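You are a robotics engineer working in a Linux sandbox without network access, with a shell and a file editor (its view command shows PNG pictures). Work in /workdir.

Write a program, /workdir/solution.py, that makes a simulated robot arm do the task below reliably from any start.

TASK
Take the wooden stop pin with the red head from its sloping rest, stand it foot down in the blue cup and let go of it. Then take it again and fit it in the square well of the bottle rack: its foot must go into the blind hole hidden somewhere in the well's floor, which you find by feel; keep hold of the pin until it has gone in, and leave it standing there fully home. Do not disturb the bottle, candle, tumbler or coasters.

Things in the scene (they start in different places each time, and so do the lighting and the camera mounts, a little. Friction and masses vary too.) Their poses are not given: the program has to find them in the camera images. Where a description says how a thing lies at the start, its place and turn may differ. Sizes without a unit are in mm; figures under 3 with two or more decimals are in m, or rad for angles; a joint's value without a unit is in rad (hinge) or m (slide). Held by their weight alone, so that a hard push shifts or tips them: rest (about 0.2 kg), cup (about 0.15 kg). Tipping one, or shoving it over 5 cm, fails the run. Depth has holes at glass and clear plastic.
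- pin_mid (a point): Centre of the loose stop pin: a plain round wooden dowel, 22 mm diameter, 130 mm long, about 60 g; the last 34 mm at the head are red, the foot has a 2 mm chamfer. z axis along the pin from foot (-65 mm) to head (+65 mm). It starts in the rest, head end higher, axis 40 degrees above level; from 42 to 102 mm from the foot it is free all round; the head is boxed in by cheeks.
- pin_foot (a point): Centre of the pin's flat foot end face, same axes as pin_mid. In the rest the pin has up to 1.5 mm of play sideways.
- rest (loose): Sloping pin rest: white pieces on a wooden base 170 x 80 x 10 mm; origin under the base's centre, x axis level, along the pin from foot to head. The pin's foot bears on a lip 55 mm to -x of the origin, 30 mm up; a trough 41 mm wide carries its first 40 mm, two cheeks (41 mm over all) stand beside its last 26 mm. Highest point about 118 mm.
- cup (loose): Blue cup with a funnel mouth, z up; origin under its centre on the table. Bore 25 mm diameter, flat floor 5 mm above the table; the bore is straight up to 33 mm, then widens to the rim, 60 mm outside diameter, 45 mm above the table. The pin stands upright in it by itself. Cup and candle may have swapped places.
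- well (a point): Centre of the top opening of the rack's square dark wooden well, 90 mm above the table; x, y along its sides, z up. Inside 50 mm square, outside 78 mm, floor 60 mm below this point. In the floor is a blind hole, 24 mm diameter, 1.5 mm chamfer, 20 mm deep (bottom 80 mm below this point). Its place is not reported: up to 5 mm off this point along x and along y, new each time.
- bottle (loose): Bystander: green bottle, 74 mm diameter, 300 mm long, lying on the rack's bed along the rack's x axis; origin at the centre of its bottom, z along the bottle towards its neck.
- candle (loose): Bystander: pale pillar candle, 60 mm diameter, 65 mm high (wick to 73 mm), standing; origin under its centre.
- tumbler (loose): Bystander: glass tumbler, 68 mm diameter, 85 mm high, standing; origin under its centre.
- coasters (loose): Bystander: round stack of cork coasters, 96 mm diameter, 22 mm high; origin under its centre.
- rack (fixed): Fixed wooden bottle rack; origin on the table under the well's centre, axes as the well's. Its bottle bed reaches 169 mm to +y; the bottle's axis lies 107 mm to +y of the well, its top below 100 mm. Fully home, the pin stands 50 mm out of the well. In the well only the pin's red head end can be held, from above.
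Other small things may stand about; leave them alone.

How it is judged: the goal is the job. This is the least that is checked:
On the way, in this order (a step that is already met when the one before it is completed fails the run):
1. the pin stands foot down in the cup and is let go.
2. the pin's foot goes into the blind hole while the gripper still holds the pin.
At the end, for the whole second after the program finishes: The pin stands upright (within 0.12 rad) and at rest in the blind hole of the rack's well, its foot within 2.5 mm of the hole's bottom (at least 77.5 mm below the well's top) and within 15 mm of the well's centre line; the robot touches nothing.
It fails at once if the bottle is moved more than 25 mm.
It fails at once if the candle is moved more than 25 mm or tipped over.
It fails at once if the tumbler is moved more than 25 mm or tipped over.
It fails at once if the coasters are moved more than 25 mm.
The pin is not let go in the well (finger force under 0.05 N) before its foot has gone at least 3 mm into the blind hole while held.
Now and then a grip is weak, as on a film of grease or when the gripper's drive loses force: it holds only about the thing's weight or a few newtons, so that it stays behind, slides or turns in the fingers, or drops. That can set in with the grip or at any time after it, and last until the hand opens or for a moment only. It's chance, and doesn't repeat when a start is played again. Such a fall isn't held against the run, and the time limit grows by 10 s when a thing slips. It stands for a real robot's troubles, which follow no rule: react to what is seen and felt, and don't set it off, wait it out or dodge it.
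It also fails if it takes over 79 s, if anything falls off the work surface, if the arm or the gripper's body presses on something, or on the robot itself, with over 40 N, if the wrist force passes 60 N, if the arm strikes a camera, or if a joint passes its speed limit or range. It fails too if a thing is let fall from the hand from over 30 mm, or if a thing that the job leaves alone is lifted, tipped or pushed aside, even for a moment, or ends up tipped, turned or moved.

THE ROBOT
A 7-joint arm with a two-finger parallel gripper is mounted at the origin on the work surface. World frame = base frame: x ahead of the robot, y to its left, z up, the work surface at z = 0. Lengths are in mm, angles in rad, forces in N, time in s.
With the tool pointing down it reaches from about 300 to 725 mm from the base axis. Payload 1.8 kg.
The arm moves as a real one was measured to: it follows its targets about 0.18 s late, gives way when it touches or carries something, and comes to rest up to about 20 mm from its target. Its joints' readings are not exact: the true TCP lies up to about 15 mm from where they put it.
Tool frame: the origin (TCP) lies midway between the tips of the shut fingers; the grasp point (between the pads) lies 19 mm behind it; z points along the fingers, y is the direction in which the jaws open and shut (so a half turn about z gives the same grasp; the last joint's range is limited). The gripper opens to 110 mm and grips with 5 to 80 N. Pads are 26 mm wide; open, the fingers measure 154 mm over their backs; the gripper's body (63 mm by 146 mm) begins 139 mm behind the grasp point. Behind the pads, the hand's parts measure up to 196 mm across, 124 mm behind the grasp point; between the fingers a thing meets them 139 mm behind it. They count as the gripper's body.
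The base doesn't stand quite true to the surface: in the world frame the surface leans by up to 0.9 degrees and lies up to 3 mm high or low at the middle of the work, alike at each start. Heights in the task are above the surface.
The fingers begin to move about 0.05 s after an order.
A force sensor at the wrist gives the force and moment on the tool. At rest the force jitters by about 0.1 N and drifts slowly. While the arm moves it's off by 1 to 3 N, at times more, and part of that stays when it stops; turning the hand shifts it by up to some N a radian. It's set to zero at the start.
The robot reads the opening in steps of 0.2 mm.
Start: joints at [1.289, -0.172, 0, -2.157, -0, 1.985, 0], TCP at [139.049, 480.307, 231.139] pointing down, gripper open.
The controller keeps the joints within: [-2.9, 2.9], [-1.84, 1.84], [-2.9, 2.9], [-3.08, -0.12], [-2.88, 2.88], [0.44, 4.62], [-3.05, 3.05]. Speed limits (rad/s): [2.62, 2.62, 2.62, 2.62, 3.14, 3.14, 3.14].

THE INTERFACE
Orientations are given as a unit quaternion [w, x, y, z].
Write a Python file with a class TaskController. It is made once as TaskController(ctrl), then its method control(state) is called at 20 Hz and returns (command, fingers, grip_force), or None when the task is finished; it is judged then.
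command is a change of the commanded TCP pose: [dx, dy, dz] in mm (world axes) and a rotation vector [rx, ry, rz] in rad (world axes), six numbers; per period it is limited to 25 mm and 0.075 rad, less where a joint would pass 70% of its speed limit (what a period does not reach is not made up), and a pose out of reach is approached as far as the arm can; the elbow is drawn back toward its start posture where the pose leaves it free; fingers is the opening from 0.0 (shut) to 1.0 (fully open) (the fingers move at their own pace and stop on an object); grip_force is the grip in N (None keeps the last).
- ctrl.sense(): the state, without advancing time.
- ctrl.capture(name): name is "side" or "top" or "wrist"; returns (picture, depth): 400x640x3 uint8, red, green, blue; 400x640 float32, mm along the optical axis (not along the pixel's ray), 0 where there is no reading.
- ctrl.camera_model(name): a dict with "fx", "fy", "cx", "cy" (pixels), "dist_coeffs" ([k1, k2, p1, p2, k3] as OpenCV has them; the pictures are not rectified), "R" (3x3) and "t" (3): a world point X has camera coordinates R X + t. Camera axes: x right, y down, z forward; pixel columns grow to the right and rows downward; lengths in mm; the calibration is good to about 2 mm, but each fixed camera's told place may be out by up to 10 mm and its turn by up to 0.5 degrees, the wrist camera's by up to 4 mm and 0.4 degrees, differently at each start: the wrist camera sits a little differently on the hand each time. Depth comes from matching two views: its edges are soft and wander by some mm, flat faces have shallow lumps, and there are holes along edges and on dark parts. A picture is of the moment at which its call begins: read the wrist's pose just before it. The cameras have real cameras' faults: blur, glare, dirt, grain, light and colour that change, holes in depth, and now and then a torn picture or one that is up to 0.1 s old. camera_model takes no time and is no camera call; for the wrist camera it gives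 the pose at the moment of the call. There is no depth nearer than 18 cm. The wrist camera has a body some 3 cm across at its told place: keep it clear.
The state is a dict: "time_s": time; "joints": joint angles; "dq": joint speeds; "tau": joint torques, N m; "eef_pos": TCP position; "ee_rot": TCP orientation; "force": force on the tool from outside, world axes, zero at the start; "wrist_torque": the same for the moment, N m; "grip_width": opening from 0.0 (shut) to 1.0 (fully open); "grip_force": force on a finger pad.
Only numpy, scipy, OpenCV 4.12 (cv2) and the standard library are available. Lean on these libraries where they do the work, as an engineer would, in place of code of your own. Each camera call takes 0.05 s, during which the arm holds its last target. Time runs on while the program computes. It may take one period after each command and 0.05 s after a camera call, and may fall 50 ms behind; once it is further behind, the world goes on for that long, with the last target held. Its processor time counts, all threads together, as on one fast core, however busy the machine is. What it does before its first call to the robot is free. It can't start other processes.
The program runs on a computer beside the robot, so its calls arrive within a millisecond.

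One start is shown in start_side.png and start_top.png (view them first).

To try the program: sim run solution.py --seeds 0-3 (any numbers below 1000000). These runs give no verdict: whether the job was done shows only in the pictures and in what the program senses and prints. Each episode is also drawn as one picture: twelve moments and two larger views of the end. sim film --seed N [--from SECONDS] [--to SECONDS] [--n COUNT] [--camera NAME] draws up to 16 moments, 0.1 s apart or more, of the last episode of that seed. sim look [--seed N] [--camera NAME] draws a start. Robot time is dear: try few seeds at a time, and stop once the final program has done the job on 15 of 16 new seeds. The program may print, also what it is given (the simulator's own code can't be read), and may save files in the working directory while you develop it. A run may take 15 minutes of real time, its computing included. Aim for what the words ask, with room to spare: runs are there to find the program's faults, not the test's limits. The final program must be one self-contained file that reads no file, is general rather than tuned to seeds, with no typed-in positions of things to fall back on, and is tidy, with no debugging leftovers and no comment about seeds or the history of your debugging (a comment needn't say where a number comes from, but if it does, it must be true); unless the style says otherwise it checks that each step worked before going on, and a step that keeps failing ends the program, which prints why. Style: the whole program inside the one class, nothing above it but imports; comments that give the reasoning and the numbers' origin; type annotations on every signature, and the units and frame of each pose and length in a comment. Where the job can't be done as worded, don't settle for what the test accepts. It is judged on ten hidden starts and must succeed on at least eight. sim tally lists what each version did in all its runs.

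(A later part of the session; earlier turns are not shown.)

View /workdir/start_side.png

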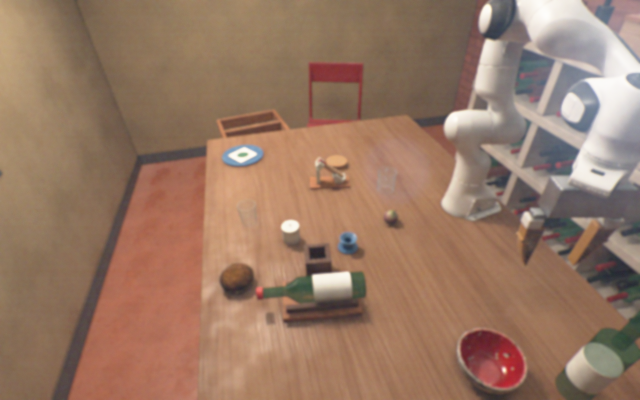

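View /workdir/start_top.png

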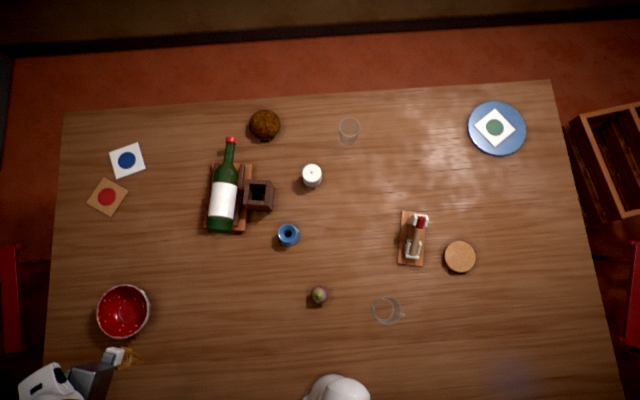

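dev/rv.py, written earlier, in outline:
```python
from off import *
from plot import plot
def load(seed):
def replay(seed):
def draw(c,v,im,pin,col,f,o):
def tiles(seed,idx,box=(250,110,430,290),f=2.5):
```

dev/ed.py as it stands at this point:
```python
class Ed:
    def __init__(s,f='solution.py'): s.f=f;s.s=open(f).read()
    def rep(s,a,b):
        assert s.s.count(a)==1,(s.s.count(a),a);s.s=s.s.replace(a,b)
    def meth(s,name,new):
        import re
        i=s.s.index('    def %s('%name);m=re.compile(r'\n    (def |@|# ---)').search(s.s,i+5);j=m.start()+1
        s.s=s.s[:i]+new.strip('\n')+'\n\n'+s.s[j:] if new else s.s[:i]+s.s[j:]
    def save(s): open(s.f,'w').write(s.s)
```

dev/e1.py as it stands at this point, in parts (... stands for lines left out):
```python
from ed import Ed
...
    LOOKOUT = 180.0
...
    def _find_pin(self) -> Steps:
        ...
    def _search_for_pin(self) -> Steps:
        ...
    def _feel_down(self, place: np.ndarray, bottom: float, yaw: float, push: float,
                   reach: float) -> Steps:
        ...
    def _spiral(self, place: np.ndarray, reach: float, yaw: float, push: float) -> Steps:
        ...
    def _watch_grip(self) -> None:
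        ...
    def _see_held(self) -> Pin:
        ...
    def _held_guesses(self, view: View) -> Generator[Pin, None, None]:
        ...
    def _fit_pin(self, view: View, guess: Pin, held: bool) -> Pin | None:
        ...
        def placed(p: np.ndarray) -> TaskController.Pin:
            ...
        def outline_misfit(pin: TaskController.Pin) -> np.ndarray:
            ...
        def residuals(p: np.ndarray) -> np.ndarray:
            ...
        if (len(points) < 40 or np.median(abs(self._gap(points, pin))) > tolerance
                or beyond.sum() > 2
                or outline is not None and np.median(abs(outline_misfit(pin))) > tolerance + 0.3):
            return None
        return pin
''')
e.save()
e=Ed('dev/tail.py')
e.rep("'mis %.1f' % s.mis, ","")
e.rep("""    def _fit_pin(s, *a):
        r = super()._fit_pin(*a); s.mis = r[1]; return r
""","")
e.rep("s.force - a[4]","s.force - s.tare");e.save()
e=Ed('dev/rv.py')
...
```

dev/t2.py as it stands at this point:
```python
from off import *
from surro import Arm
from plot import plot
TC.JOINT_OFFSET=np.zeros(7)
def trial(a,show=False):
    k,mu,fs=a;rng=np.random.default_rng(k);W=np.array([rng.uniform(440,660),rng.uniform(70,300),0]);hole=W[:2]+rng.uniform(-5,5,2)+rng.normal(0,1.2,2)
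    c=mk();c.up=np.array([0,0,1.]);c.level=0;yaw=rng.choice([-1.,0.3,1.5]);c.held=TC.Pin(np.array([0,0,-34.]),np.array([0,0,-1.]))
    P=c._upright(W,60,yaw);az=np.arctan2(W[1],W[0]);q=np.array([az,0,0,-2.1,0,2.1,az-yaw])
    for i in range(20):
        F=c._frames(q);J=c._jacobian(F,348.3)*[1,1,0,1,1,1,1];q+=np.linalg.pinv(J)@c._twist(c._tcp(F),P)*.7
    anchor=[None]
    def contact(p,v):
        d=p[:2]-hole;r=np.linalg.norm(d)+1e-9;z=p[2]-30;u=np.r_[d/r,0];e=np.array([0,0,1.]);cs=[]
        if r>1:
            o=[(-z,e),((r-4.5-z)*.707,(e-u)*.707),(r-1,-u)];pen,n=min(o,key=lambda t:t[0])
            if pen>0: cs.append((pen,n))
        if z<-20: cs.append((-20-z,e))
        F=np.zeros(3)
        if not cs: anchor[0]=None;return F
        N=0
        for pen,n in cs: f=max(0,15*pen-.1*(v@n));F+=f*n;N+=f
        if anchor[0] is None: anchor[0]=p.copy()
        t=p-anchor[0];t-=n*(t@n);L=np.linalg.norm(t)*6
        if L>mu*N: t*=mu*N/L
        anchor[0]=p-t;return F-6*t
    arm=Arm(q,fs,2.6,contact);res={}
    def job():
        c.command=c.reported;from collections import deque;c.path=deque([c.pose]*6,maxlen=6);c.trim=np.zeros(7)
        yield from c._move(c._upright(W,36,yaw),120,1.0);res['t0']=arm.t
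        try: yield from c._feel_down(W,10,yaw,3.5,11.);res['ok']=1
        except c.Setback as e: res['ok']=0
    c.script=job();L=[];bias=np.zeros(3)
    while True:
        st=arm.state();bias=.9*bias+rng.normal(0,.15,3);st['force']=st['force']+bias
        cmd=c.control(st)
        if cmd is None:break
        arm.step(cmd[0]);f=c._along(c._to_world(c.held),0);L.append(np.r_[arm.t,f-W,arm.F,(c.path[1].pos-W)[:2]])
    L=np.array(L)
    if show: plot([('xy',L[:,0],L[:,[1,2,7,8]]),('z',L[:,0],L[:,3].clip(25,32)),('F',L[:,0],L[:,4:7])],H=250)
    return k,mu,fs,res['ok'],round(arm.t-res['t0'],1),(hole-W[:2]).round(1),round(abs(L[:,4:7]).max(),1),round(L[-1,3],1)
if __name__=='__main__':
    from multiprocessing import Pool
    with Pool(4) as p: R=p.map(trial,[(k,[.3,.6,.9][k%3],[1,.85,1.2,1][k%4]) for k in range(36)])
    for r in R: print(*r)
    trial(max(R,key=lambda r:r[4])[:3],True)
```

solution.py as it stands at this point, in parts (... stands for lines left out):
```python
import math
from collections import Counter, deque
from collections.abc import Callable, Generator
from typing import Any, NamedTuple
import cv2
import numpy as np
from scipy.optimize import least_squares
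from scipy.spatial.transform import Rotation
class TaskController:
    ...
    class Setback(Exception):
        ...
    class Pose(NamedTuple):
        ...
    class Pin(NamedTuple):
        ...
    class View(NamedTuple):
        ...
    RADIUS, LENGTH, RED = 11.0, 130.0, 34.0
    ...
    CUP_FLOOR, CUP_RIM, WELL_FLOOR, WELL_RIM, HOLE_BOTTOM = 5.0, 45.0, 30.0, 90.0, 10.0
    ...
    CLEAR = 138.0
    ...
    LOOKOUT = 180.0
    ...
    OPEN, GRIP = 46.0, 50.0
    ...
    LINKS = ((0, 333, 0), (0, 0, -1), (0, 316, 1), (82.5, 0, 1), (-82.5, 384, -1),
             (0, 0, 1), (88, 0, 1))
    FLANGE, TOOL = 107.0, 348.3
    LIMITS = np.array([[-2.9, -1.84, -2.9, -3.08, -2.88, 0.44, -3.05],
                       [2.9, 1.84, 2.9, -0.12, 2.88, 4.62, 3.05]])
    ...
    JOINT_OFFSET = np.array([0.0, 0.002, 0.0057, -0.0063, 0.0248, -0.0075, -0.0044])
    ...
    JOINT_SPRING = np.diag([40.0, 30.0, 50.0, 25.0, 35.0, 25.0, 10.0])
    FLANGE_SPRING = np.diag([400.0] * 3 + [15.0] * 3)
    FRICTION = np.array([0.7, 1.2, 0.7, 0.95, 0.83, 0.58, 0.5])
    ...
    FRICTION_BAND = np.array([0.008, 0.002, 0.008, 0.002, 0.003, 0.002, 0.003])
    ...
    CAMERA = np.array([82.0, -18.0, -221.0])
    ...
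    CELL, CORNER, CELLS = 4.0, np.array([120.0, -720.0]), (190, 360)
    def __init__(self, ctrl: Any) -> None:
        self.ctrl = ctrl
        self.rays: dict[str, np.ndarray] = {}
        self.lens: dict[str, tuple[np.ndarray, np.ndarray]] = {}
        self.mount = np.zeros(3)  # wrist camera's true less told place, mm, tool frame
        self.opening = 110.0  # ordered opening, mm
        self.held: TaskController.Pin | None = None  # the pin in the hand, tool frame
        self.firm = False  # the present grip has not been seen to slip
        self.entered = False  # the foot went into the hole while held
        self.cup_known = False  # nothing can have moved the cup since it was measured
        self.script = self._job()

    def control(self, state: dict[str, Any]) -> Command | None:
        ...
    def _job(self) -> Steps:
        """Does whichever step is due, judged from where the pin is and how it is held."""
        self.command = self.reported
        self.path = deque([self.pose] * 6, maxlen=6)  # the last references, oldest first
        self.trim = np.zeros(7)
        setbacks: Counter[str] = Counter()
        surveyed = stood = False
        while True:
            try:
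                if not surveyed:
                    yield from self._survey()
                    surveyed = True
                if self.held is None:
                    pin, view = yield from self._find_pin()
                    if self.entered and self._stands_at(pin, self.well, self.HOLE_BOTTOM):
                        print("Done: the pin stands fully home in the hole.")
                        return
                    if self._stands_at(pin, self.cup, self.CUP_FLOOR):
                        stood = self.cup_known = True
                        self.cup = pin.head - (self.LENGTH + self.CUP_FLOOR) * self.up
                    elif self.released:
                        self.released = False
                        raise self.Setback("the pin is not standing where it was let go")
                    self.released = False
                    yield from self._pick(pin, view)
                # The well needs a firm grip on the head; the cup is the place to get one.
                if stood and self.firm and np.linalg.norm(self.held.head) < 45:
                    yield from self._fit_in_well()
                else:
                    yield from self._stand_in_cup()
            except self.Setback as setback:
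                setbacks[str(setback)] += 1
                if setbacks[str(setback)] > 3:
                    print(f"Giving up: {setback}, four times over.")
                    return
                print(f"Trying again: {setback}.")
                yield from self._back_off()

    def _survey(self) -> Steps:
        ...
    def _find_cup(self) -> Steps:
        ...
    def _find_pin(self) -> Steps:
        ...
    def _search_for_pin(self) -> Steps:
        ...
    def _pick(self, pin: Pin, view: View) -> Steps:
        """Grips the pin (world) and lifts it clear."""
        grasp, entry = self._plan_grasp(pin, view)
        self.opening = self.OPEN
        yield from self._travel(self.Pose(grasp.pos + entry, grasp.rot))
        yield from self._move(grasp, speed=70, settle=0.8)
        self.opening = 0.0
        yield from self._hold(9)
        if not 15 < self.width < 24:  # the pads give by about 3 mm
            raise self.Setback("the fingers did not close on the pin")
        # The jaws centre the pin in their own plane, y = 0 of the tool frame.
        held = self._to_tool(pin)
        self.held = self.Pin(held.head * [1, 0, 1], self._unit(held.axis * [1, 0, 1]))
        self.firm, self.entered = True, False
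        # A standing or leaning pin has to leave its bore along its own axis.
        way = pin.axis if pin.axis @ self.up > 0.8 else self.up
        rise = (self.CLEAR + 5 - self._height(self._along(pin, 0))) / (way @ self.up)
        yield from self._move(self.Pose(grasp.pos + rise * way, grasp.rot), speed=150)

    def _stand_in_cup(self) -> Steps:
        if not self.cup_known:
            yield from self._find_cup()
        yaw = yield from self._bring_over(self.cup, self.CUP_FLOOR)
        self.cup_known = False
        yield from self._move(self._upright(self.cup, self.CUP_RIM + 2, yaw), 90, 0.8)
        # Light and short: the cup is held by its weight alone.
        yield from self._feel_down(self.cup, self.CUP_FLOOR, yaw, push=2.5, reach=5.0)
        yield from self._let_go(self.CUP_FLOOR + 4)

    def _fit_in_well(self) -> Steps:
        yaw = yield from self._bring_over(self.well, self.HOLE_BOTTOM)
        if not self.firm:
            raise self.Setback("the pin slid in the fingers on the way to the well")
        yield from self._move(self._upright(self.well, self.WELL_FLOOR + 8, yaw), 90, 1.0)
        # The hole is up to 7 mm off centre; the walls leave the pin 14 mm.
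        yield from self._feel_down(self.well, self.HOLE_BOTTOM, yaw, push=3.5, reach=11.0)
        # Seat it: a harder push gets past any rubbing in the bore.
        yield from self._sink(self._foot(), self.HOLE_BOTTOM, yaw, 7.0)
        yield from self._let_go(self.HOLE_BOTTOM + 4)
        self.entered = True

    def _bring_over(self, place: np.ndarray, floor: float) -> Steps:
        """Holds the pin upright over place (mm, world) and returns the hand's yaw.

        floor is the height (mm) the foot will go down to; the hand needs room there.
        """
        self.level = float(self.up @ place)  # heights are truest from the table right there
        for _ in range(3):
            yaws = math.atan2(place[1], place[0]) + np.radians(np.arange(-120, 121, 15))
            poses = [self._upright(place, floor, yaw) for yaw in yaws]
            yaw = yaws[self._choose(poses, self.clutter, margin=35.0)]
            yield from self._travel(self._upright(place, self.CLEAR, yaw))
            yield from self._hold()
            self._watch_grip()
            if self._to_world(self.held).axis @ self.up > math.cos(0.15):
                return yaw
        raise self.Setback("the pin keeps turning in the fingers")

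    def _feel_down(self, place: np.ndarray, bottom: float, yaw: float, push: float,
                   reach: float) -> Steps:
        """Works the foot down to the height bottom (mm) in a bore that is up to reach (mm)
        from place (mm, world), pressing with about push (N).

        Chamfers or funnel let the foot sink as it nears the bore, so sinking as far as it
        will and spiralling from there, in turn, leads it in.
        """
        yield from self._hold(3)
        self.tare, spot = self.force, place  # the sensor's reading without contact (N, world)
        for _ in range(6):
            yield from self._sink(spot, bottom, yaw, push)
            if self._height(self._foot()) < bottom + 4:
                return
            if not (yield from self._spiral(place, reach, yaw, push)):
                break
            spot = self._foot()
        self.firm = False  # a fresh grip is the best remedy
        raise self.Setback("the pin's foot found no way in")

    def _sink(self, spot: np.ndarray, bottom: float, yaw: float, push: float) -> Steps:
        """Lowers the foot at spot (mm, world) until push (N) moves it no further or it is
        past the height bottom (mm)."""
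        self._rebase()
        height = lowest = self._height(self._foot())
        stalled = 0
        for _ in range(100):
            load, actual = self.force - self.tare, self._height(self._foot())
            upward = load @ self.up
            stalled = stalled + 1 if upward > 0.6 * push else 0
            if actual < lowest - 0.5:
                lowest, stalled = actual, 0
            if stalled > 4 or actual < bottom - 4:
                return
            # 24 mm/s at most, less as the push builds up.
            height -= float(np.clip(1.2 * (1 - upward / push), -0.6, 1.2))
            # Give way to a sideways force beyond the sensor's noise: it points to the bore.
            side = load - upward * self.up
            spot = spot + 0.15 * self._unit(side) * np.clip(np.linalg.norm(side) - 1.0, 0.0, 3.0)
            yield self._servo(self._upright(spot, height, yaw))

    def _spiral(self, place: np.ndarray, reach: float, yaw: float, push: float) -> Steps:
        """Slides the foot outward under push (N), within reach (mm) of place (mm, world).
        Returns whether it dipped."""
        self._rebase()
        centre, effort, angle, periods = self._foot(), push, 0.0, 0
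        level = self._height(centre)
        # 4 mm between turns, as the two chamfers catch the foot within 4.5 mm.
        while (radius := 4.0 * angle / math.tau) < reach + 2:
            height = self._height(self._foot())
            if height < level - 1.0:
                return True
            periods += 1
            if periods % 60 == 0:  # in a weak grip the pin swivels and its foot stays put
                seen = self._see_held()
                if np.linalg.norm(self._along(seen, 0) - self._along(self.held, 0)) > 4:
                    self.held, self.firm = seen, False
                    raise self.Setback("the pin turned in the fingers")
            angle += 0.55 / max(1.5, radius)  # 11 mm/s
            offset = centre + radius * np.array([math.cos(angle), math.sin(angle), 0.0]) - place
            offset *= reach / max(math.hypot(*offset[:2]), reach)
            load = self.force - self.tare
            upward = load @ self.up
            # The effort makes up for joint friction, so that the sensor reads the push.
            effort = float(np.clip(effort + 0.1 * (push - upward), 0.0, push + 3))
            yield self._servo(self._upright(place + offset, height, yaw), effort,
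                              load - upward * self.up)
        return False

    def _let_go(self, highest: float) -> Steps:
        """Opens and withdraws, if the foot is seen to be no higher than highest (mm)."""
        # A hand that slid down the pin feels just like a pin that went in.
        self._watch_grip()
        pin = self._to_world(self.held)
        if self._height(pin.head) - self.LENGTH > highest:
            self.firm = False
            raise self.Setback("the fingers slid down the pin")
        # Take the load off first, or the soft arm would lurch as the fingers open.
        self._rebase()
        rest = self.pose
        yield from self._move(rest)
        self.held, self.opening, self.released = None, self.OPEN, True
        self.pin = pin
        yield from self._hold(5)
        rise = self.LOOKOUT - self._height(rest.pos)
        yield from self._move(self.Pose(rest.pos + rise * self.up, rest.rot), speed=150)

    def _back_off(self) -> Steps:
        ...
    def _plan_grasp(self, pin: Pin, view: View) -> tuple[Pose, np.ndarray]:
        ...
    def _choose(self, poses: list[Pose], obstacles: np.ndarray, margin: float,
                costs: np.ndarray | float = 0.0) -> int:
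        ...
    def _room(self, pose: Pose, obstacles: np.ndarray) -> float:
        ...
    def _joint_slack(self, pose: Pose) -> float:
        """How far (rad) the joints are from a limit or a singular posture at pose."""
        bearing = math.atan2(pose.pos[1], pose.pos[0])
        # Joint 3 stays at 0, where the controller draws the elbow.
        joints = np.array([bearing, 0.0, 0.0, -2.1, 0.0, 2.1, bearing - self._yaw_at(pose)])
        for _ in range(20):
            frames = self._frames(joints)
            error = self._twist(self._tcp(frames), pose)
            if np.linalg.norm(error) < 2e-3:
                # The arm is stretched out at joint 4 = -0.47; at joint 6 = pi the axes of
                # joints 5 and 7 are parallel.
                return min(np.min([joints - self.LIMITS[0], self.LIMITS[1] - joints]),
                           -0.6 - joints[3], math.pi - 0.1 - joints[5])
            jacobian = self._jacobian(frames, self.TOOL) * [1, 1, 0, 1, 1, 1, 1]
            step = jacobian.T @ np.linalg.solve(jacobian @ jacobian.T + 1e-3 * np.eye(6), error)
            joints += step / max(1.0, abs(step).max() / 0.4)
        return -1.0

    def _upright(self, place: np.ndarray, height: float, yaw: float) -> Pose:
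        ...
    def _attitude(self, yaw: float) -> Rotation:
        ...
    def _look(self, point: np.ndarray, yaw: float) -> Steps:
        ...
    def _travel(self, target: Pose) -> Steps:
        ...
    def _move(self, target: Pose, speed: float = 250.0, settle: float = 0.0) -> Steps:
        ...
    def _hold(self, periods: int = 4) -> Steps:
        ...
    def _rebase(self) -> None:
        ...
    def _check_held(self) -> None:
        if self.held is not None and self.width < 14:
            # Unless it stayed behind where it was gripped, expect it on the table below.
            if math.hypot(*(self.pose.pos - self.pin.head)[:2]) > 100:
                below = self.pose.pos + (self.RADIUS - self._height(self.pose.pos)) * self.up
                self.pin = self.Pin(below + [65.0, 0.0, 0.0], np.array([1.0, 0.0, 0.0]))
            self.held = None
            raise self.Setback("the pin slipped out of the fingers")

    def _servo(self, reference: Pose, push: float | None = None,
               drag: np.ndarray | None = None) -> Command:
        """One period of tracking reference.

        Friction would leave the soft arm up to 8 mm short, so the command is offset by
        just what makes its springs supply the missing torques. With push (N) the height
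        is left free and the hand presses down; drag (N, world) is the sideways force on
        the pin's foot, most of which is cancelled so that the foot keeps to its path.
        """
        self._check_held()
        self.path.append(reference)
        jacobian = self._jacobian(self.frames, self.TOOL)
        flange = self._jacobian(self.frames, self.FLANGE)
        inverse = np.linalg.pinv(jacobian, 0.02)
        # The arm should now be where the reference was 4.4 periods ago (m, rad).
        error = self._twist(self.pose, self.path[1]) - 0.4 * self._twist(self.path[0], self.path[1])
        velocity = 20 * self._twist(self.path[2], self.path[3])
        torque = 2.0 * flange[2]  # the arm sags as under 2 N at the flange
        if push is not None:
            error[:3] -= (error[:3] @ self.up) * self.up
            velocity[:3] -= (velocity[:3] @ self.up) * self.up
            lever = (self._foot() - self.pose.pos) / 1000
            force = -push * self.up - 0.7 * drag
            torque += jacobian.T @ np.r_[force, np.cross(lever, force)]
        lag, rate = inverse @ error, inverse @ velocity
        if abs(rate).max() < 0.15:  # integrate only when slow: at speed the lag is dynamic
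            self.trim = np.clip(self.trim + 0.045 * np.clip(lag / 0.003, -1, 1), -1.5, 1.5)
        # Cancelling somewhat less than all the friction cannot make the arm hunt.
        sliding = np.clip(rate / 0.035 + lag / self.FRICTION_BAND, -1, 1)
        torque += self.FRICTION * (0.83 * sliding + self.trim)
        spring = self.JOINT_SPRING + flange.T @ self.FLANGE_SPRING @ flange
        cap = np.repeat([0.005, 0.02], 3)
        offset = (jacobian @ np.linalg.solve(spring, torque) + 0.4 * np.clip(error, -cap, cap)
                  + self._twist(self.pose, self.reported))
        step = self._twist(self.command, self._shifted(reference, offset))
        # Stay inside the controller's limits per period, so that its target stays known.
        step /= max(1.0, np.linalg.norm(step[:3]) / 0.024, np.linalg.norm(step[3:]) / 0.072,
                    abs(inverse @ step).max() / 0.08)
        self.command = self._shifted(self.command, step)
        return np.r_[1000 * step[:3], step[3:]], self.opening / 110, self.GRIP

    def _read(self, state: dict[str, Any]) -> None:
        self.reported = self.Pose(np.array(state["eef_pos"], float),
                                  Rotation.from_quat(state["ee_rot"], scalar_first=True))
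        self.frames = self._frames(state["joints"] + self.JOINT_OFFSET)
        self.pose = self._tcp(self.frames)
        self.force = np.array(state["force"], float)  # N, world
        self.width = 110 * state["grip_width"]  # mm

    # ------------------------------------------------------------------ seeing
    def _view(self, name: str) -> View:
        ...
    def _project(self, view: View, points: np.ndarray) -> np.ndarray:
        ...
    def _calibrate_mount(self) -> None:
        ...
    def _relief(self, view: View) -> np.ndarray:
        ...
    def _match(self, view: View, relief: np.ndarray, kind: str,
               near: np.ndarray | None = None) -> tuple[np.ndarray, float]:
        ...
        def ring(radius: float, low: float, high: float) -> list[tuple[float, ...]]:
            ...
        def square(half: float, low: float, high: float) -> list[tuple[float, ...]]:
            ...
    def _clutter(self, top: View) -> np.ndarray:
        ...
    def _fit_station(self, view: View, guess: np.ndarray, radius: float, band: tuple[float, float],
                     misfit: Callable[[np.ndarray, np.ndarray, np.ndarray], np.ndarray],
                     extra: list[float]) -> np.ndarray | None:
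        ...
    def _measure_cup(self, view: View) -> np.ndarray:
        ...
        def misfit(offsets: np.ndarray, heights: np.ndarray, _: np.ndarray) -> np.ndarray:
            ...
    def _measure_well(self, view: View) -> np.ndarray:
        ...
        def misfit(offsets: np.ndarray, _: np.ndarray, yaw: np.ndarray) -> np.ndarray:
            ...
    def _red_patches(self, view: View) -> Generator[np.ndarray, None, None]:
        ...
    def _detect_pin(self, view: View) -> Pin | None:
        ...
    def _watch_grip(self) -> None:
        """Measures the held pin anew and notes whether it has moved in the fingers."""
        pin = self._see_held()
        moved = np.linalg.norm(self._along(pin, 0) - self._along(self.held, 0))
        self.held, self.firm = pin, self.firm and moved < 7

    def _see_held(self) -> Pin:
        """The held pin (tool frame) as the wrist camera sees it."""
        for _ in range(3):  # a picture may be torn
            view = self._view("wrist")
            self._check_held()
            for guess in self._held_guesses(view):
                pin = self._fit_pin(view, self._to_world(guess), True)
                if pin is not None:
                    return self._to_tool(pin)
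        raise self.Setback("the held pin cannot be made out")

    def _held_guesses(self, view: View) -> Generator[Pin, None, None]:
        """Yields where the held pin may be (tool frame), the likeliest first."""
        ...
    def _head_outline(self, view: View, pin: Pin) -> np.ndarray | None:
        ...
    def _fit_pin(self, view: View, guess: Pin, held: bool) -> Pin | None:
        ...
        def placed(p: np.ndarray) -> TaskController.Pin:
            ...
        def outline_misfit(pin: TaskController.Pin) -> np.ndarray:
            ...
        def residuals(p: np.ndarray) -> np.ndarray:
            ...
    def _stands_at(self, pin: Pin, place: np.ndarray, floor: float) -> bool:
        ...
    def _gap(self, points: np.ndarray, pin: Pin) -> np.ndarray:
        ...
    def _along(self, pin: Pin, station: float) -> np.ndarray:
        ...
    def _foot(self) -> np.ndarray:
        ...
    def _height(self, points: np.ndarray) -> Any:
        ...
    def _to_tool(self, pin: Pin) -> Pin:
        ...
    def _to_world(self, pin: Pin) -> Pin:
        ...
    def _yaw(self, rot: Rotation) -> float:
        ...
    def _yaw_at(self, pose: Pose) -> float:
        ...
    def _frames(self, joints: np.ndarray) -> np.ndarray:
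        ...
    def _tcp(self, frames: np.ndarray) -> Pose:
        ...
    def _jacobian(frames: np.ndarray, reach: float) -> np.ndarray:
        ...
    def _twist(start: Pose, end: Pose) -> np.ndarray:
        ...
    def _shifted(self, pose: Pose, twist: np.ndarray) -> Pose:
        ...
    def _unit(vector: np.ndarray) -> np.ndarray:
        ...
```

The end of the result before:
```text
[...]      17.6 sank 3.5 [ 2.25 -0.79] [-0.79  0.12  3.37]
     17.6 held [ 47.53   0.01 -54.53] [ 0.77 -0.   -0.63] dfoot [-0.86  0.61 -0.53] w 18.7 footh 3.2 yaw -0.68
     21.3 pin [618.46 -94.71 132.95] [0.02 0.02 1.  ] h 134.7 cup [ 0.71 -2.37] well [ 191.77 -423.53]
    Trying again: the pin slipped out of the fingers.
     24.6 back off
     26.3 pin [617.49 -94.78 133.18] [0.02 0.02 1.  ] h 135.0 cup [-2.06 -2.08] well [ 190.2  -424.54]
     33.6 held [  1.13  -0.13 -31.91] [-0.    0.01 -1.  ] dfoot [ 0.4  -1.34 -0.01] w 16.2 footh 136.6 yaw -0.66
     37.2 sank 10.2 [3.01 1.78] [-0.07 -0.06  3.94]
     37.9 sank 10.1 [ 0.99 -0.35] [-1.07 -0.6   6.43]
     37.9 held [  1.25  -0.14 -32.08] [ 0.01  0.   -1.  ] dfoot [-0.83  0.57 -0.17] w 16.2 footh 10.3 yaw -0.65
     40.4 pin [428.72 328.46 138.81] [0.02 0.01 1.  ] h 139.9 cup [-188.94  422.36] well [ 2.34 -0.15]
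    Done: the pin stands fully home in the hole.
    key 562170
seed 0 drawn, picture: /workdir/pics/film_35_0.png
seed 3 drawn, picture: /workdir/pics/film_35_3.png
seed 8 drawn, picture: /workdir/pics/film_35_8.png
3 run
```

```bash
cd /workdir; cat > dev/gr.py <<'E'
from rv import *
P=[]
for s in sys.argv[1:]:
    log,sh,ex=load(int(s));log=[l for l in log if l[0]['time_s']>20];t=[l[0]['time_s'] for l in log];g=lambda k:np.array([l[0][k] for l in log])
    P+=[('w '+s,t,(g('grip_width')*110).clip(10,24)),('gf',t,g('grip_force')),('F',t,g('force'))]
plot(P,H=150)
E
python3 dev/gr.py 0 3 8; python3 -c "
import sys;sys.path.insert(0,'dev')
from rv import *
print([(i,round(x[1]['time_s'],1)) for i,x in enumerate(load(3)[1])]);tiles(3,[8,9,13],(290,170,410,290),3.5)"
```

View /workdir/m.png

View /workdir/m1.png

```text
[(0, 0.0), (1, 0.1), (2, 3.0), (3, 4.2), (4, 6.3), (5, 13.8), (6, 18.1), (7, 21.8), (8, 28.3), (9, 34.8), (10, 37.0), (11, 38.2), (12, 42.8), (13, 45.4), (14, 50.5), (15, 55.3), (16, 57.9)]
8 28.3 (Pin(head=array([564.53, 100.64, 266.31]), axis=array([0.02, 0.  , 1.  ])), Pin(head=array([ -0.09,  -0.48, -31.55]), axis=array([ 0.01,  0.  , -1.  ]))) 0
9 34.75 (Pin(head=array([559.24, 101.36, 158.77]), axis=array([-0.  , -0.01,  1.  ])), Pin(head=array([ -0.49,  -0.09, -26.98]), axis=array([-0.  ,  0.01, -1.  ]))) 0
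13 45.35 (Pin(head=array([677.03,  74.49, 133.36]), axis=array([-0.01, -0.03,  1.  ])), Pin(head=array([10.9 ,  0.38, 45.68]), axis=array([-0.02,  0.02, -1.  ]))) 0
```

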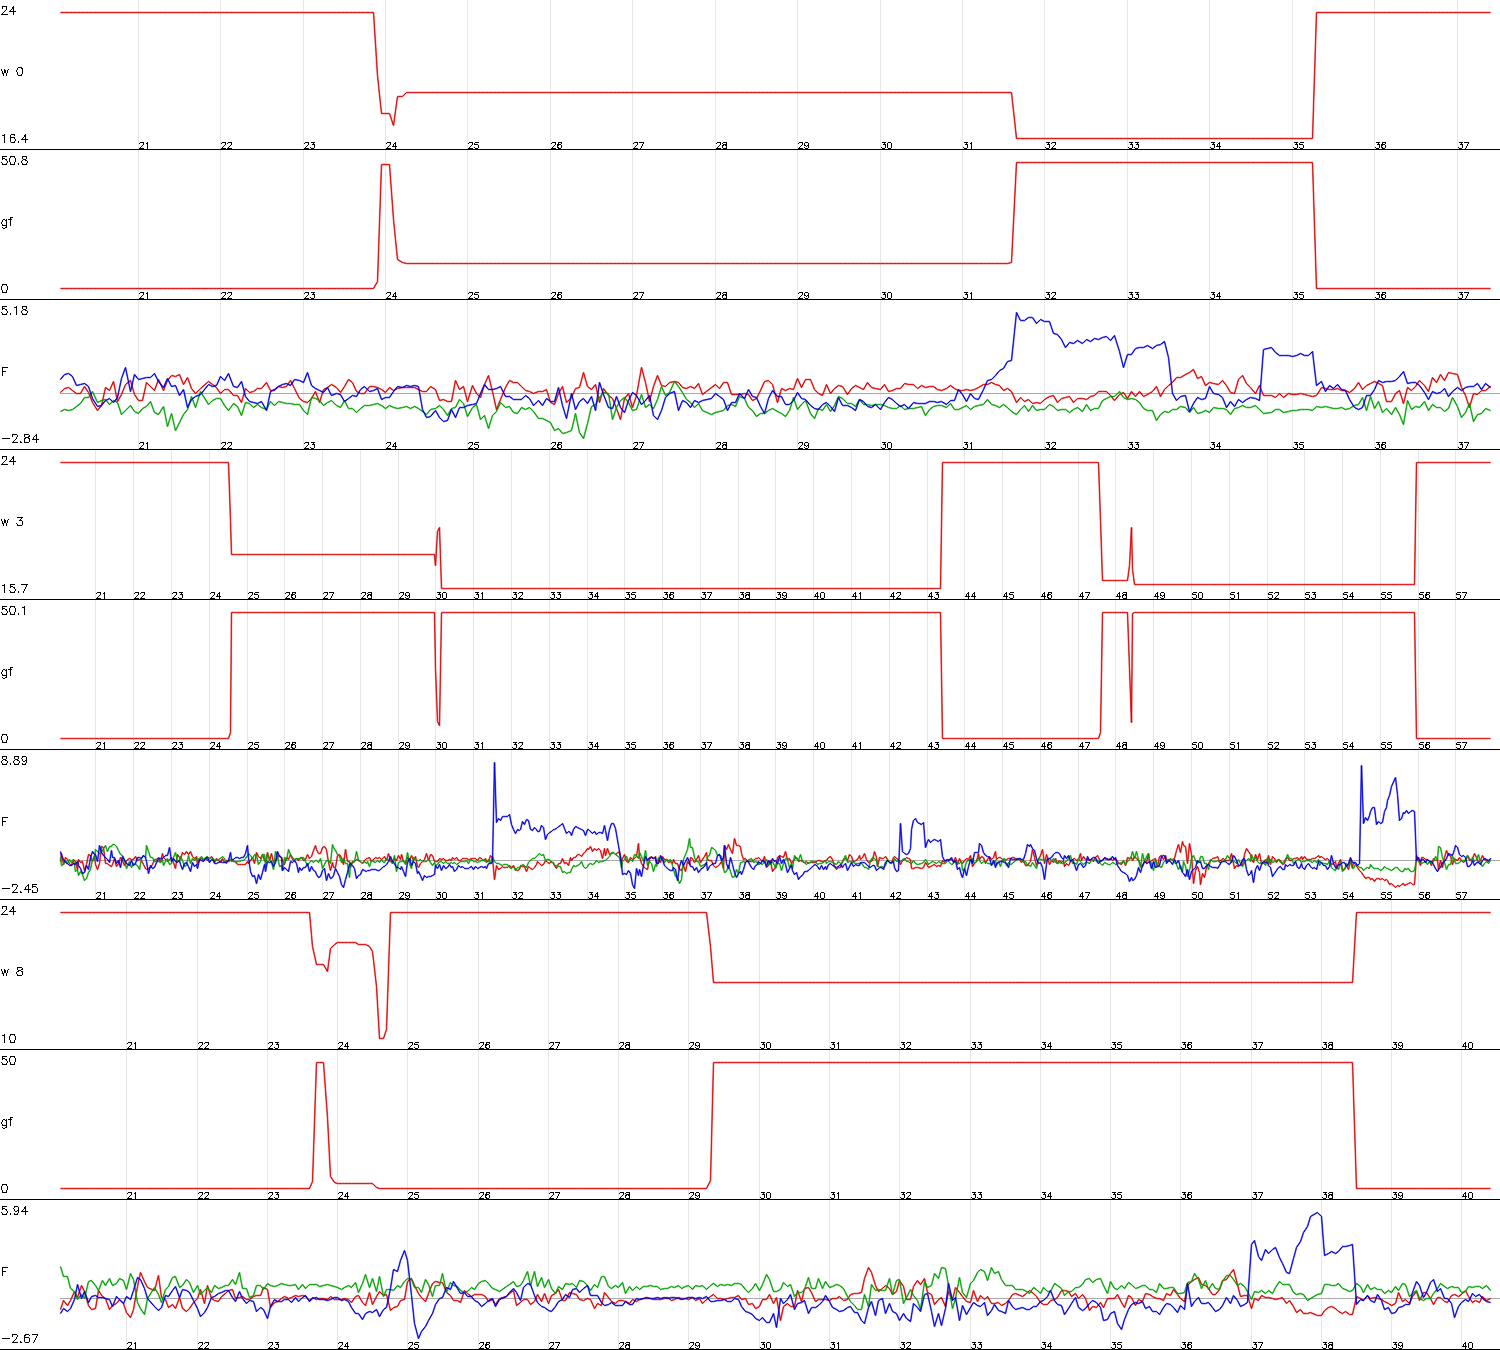

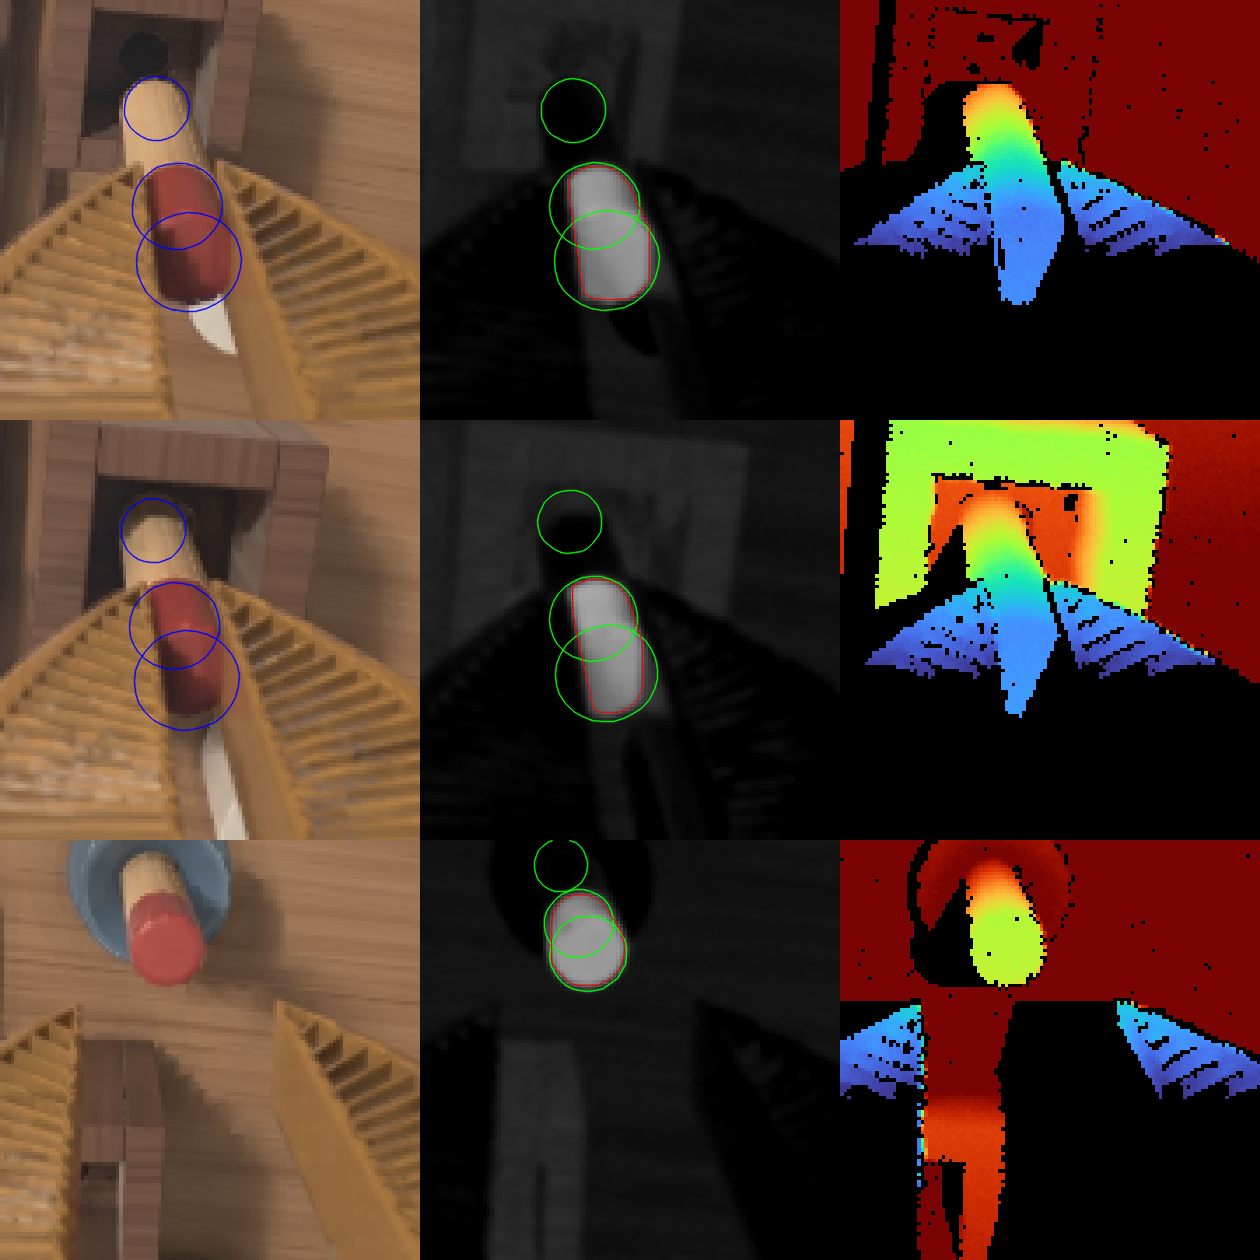

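```bash
cd /workdir; python3 - <<'E'
import sys;sys.path.insert(0,'dev')
from rv import *
P=[]
for s in (8,3):
    log,sh,ex=load(s);log=[l for l in log if 5<l[0]['time_s']<25];t=[l[0]['time_s'] for l in log];g=lambda k:np.array([l[0][k] for l in log])
    P+=[('q',t,g('joints')),('dq',t,g('dq')),('err',t,np.clip([l[1]-l[2] for l in log],-10,10)),('F',t,g('force'))]
plot(P,H=190)
E
```

View /workdir/m.png

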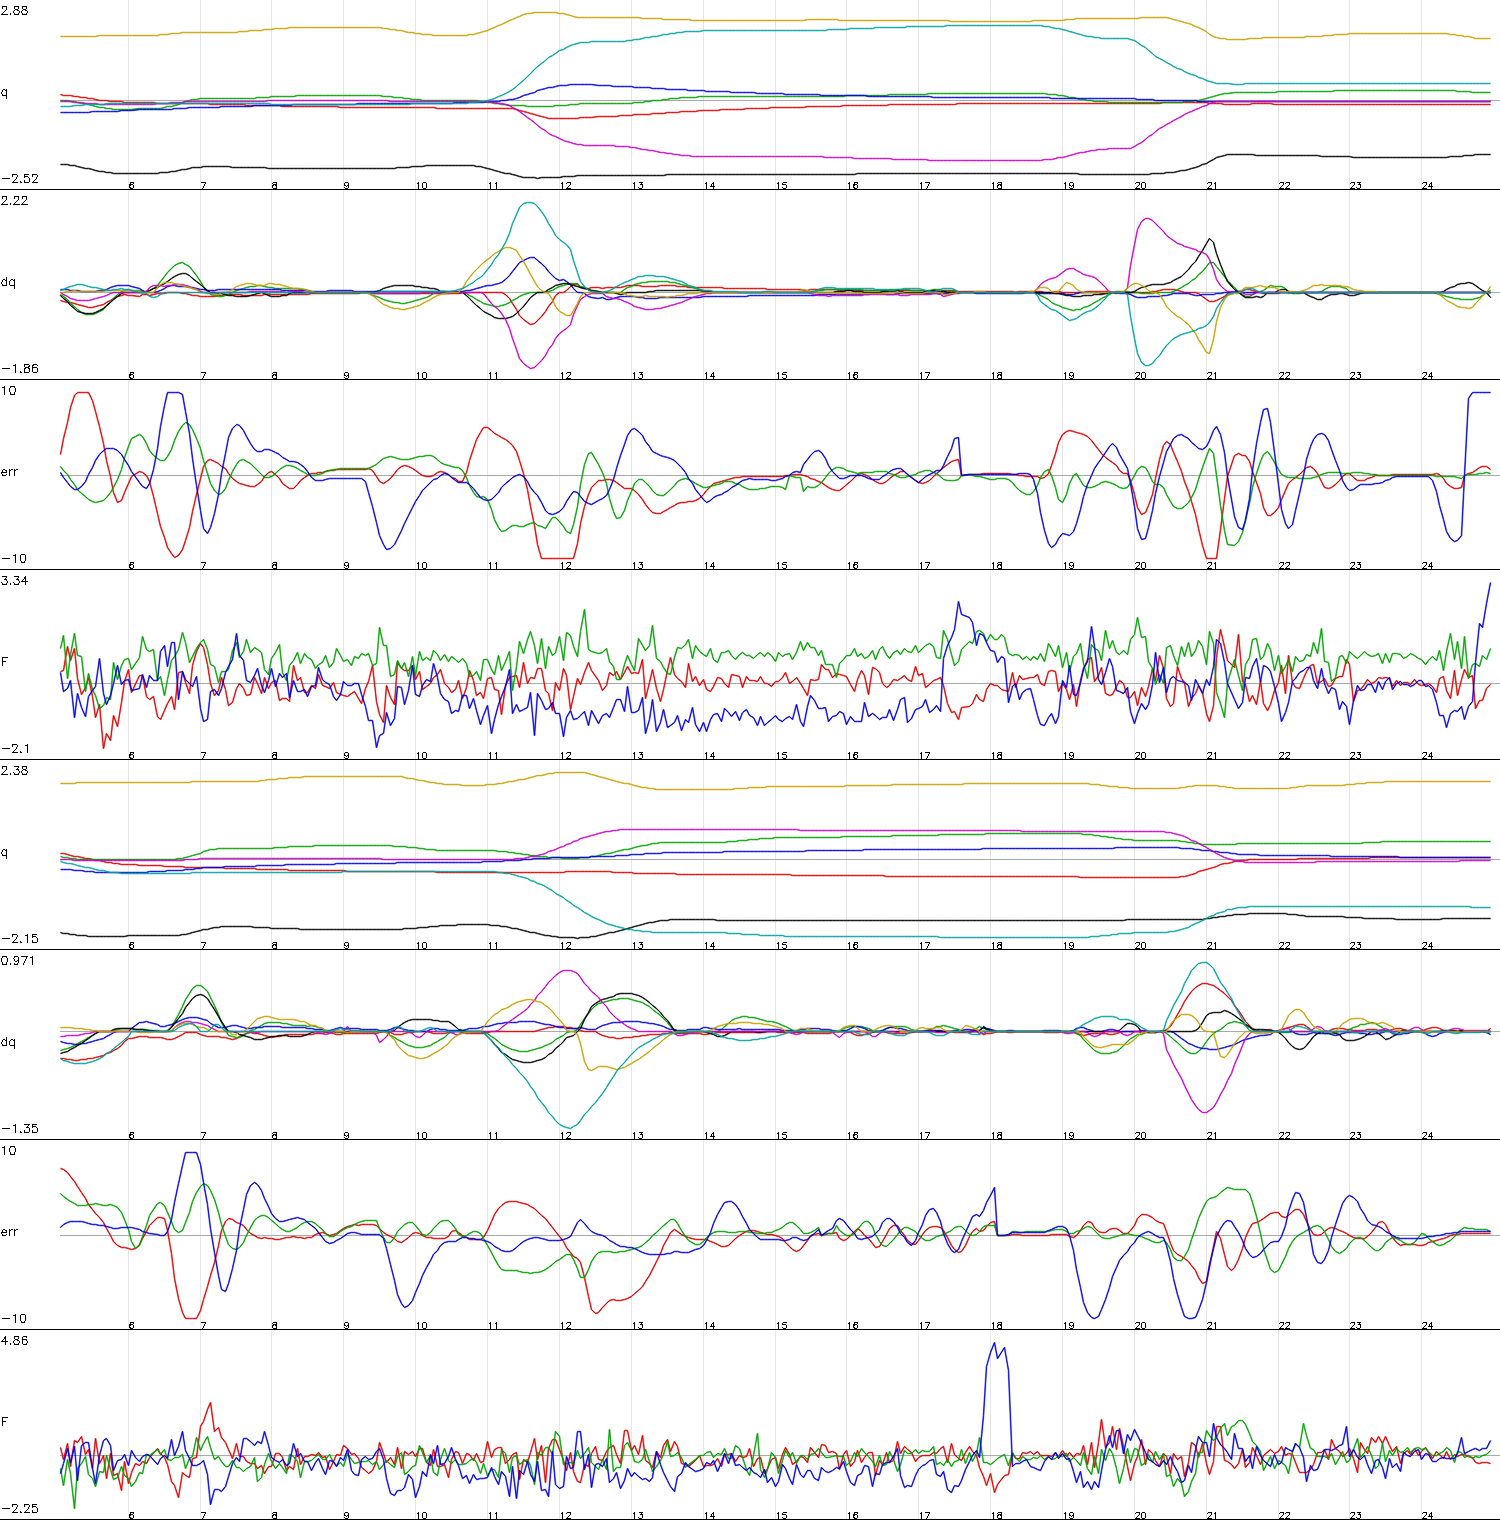

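```bash
cd /workdir; cat > dev/e3.py <<'E'
from ed import Ed
e=Ed()
e.rep('''        self.firm = False  # the present grip has not been seen to slip
''','''        self.faults = 0  # how often the present grip has slipped or failed
''')
e.rep('''                if stood and self.firm and np.linalg.norm(self.held.head) < 45:
''','''                if stood and self._grip_suits_well():
''')
e.rep('''        self.opening = 0.0
        yield from self._hold(9)
        if not 15 < self.width < 24:  # the pads give by about 3 mm
            raise self.Setback("the fingers did not close on the pin")
''','''        for _ in range(3):
            self.opening = 0.0
            yield from self._hold(9)
            if not 13 < self.width < 24:  # the soft pads give by up to 7 mm
                raise self.Setback("the fingers did not close on the pin")
            if self.pad_force > 0.5 * self.GRIP:
                break
            self.opening = self.OPEN  # the pads report a feeble grip: take another
            yield from self._hold(6)
        else:
            raise self.Setback("the gripper has no strength")
''')
e.rep("self.firm, self.entered = True, False","self.faults, self.entered = 0, False")
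e.rep('''push=2.5, reach=5.0)
        yield from self._let_go(self.CUP_FLOOR + 4)
''','''push=2.5, reach=5.0)
        yield from self._let_go()
''')
e.meth('_fit_in_well','''
    def _fit_in_well(self) -> Steps:
        yaw = yield from self._bring_over(self.well, self.HOLE_BOTTOM)
        if not self._grip_suits_well():
            raise self.Setback("the grip gave way on the way to the well")
        yield from self._move(self._upright(self.well, self.WELL_FLOOR + 8, yaw), 90, 1.0)
        # The hole is up to 7 mm off centre; the walls leave the pin 14 mm.
        yield from self._feel_down(self.well, self.HOLE_BOTTOM, yaw, push=3.5, reach=11.0)
        self.entered = True
        # Seat it: a harder push gets past any rubbing in the bore.
        yield from self._sink(self._foot(), self.HOLE_BOTTOM, yaw, 7.0)
        yield from self._let_go()

    def _grip_suits_well(self) -> bool:
        """Whether the head is held firmly, and shallowly enough that the finger tips stay
        10 mm above the well's rim when the pin is home."""
        return bool(self.faults < 2 and self.pad_force > 0.5 * self.GRIP
                    and self.held.head[2] < -12 and np.linalg.norm(self.held.head) < 40)
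''')
e.rep('''            yield from self._sink(spot, bottom, yaw, push)
            if self._height(self._foot()) < bottom + 4:
                return
''','''            yield from self._sink(spot, bottom, yaw, push)
            # A hand that slides down the pin feels just like a pin that goes in, so look.
            self._watch_grip()
            if self._height(self._foot()) < bottom + 6:
                return
            self._check_footing(place, reach)
''')
e.rep('''        self.firm = False  # a fresh grip is the best remedy
        raise self.Setback("the pin's foot found no way in")
''','''        self.faults += 1
        raise self.Setback("the pin's foot found no way in")

    def _check_footing(self, place: np.ndarray, reach: float) -> None:
        """Ends the feeling about, within reach (mm) of place (mm, world), if the pin has
        been knocked askew or the grip cannot drag its foot."""
        if (self._to_world(self.held).axis @ self.up < math.cos(0.08)
                or math.hypot(*(self._foot() - place)[:2]) > reach + 5):
            raise self.Setback("the pin turned in the fingers")
        if self.faults > 1 or self.pad_force < 0.5 * self.GRIP:
            raise self.Setback("the grip gave way while feeling for the bore")
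''')
e.meth('_sink','''
    def _sink(self, spot: np.ndarray, bottom: float, yaw: float, push: float) -> Steps:
        """Lowers the foot at spot (mm, world) until push (N) moves it no further or it is
        past the height bottom (mm)."""
        self._rebase()
        height = lowest = self._height(self._foot())
        stalled = 0
        for _ in range(100):
            load, actual = self.force - self.tare, self._height(self._foot())
            upward = load @ self.up
            if actual < lowest - 0.5:
                lowest, stalled = actual, 0
            if stalled > 5 or actual < bottom - 5:
                return
            # Give way to a sideways force beyond the sensor's noise: it points to the bore.
            side = load - upward * self.up
            spot = spot + 0.15 * self._unit(side) * np.clip(np.linalg.norm(side) - 1.0, 0.0, 3.0)
            if upward > 1.5:  # touching: press by force, as a lower target would also skid it
                height, stalled = actual, stalled + 1
                yield self._servo(self._upright(spot, height, yaw), push, np.zeros(3))
            else:
                height -= 1.1  # 22 mm/s
                yield self._servo(self._upright(spot, height, yaw))
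''')
e.rep('''                seen = self._see_held()
                if np.linalg.norm(self._along(seen, 0) - self._along(self.held, 0)) > 4:
                    self.held, self.firm = seen, False
                    raise self.Setback("the pin turned in the fingers")
''','''                self._watch_grip()
                self._check_footing(place, reach)
''')
e.rep('''            height = self._height(self._foot())
            if height < level - 1.0:
                return True
            periods += 1
            if periods % 60 == 0:''','''            periods += 1
            if periods % 60 == 0:''')
e.rep('''            angle += 0.55 /''','''            height = self._height(self._foot())
            if height < level - 1.0:
                return True
            angle += 0.55 /''')
e.meth('_let_go','''
    def _let_go(self) -> Steps:
        """Opens the fingers and withdraws upward."""
        self.pin, self.held, self.released = self._to_world(self.held), None, True
        # Take the load off first, or the soft arm would lurch as the fingers open.
        self._rebase()
        here = self.pose
        for _ in range(4):
            yield self._servo(here)
        self.opening = self.OPEN
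        yield from self._hold(5)
        rise = self.LOOKOUT - self._height(here.pos)
        yield from self._move(self.Pose(here.pos + rise * self.up, here.rot), speed=150)
''')
e.rep('''        moved = np.linalg.norm(self._along(pin, 0) - self._along(self.held, 0))
        self.held, self.firm = pin, self.firm and moved < 7
''','''        # The measurement repeats to about 1 mm at the foot, and the pads creep a little.
        self.faults += np.linalg.norm(self._along(pin, 0) - self._along(self.held, 0)) > 5
        self.held = pin
''')
e.rep("self.width < 14:","self.width < 9:")
e.rep('''        self.width = 110 * state["grip_width"]  # mm
''','''        self.width = 110 * state["grip_width"]  # mm
        self.pad_force = state["grip_force"]  # N
''')
e.rep('''                # The arm is stretched out at joint 4 = -0.47; at joint 6 = pi the axes of
                # joints 5 and 7 are parallel.
                return min(np.min([joints - self.LIMITS[0], self.LIMITS[1] - joints]),
                           -0.6 - joints[3], math.pi - 0.1 - joints[5])
''','''                # The arm is stretched out at joint 4 = -0.47. Toward joint 6 = pi, joints 5
                # and 7 line up and must swing fast: unwelcome, but not ruled out.
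                wrist = max(0.1, min(2.8 - joints[5], 1.7 - abs(joints[4])))
                return min(np.min([joints - self.LIMITS[0], self.LIMITS[1] - joints]),
                           -0.6 - joints[3], wrist)
''')
e.meth('_move','''
    def _move(self, target: Pose, speed: float = 250.0, settle: float = 6.0) -> Steps:
        """Moves straight to target at a mean speed (mm/s), until the TCP is within settle (mm)."""
        start, tare = self.path[-1], self.force
        # Yaw is turned apart from tilt, so that joint 7 never takes the way past its stop.
        first, last = self._yaw_at(start), self._yaw_at(target)
        base = Rotation.from_euler("z", -first) * start.rot
        tilt = (Rotation.from_euler("z", -last) * target.rot * base.inv()).as_rotvec()
        turn = math.hypot(last - first, 1.5 * np.linalg.norm(tilt))  # at 1 rad/s
        periods = 20 * (0.3 + max(np.linalg.norm(target.pos - start.pos) / speed, turn))
        clock = 0.0
        while clock < periods + 25:
            clock += 1 / self.overspeed ** 2  # waits for joints that cannot keep up
            share = (1 - math.cos(math.pi * min(1.0, clock / periods))) / 2
            rot = (Rotation.from_euler("z", first + share * (last - first))
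                   * Rotation.from_rotvec(share * tilt) * base)
            yield self._servo(self.Pose(start.pos + share * (target.pos - start.pos), rot))
            # Motion alone upsets the sensor by up to 3 N, at times more.
            if np.linalg.norm(self.force - tare) > 10:
                raise self.Setback("the hand bumped into something")
            # The arm arrives about four periods after its reference.
            miss = np.linalg.norm(self.pose.pos - target.pos)
            if clock > periods + 3 and miss < settle:
                return
        if miss > settle + 4:
            raise self.Setback("the hand did not reach its place")
''')
e.rep('''        step /= max(1.0, np.linalg.norm(step[:3]) / 0.024, np.linalg.norm(step[3:]) / 0.072,
                    abs(inverse @ step).max() / 0.08)
''','''        self.overspeed = max(1.0, np.linalg.norm(step[:3]) / 0.024,
                             np.linalg.norm(step[3:]) / 0.072, abs(inverse @ step).max() / 0.07)
        step /= self.overspeed
''')
e.rep('''        self.trim = np.zeros(7)
''','''        self.trim = np.zeros(7)  # the servo's integrator, in units of each joint's friction
        self.overspeed = 1.0  # by what factor the last command had to be cut down
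''')
e.save()
e=Ed('dev/tail.py')
e.rep("""            key = ""","""            s.weak()
            key = """)
e.s+='''    def weak(s):
        o = []; last = -9
        for l in s.log:
            st = l[0]
            if not np.isnan(l[4]) and st['grip_force'] < 35:
                if st['time_s'] - last > .4: o.append([st['time_s'], 0, 99])
                last = st['time_s']; o[-1][1] = last - o[-1][0]; o[-1][2] = min(o[-1][2], st['grip_force'])
        print('weak (t, dur, N):', np.array(o).round(1).tolist())
'''
e.save()
e=Ed('dev/t2.py')
e.rep("c.trim=np.zeros(7)","c.trim=np.zeros(7);c.overspeed=1;c._watch_grip=lambda:0");e.rep("st['force']=st['force']+bias","st['force']=st['force']+bias;st['grip_force']=50");e.save()
E
python3 dev/e3.py; python3 dev/t2.py | awk '{print $4,$5,$(NF-1),$NF}' | paste - - - - - -
```

```text
1 5.3 7.1 9.8	1 4.5 7.6 9.8	1 7.5 9.0 9.5	1 3.5 6.0 9.7	1 5.3 10.4 9.6	1 3.4 4.8 9.8
1 2.4 6.9 9.5	1 4.8 8.9 9.7	1 4.8 11.6 9.6	1 3.6 8.6 9.8	1 4.9 5.6 9.6	1 9.0 10.9 9.6
1 3.3 8.1 9.6	1 5.7 7.0 9.7	1 4.7 8.5 9.6	1 7.7 7.5 9.6	1 2.9 10.0 9.7	1 2.1 6.2 9.6
1 3.3 7.9 9.6	1 7.9 8.6 9.7	1 2.8 7.4 9.6	1 3.8 10.2 9.6	1 3.0 7.4 9.7	1 7.9 8.7 9.7
1 1.8 4.2 9.7	1 2.2 7.5 9.8	1 5.0 9.3 9.4	1 2.2 8.7 9.5	1 4.9 7.6 9.7	1 3.3 6.2 9.7
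1 4.7 6.9 9.6	1 3.6 8.3 9.6	1 4.4 7.4 9.6	1 3.5 4.3 9.7	1 4.7 6.5 9.6	1 6.1 8.0 9.8
```

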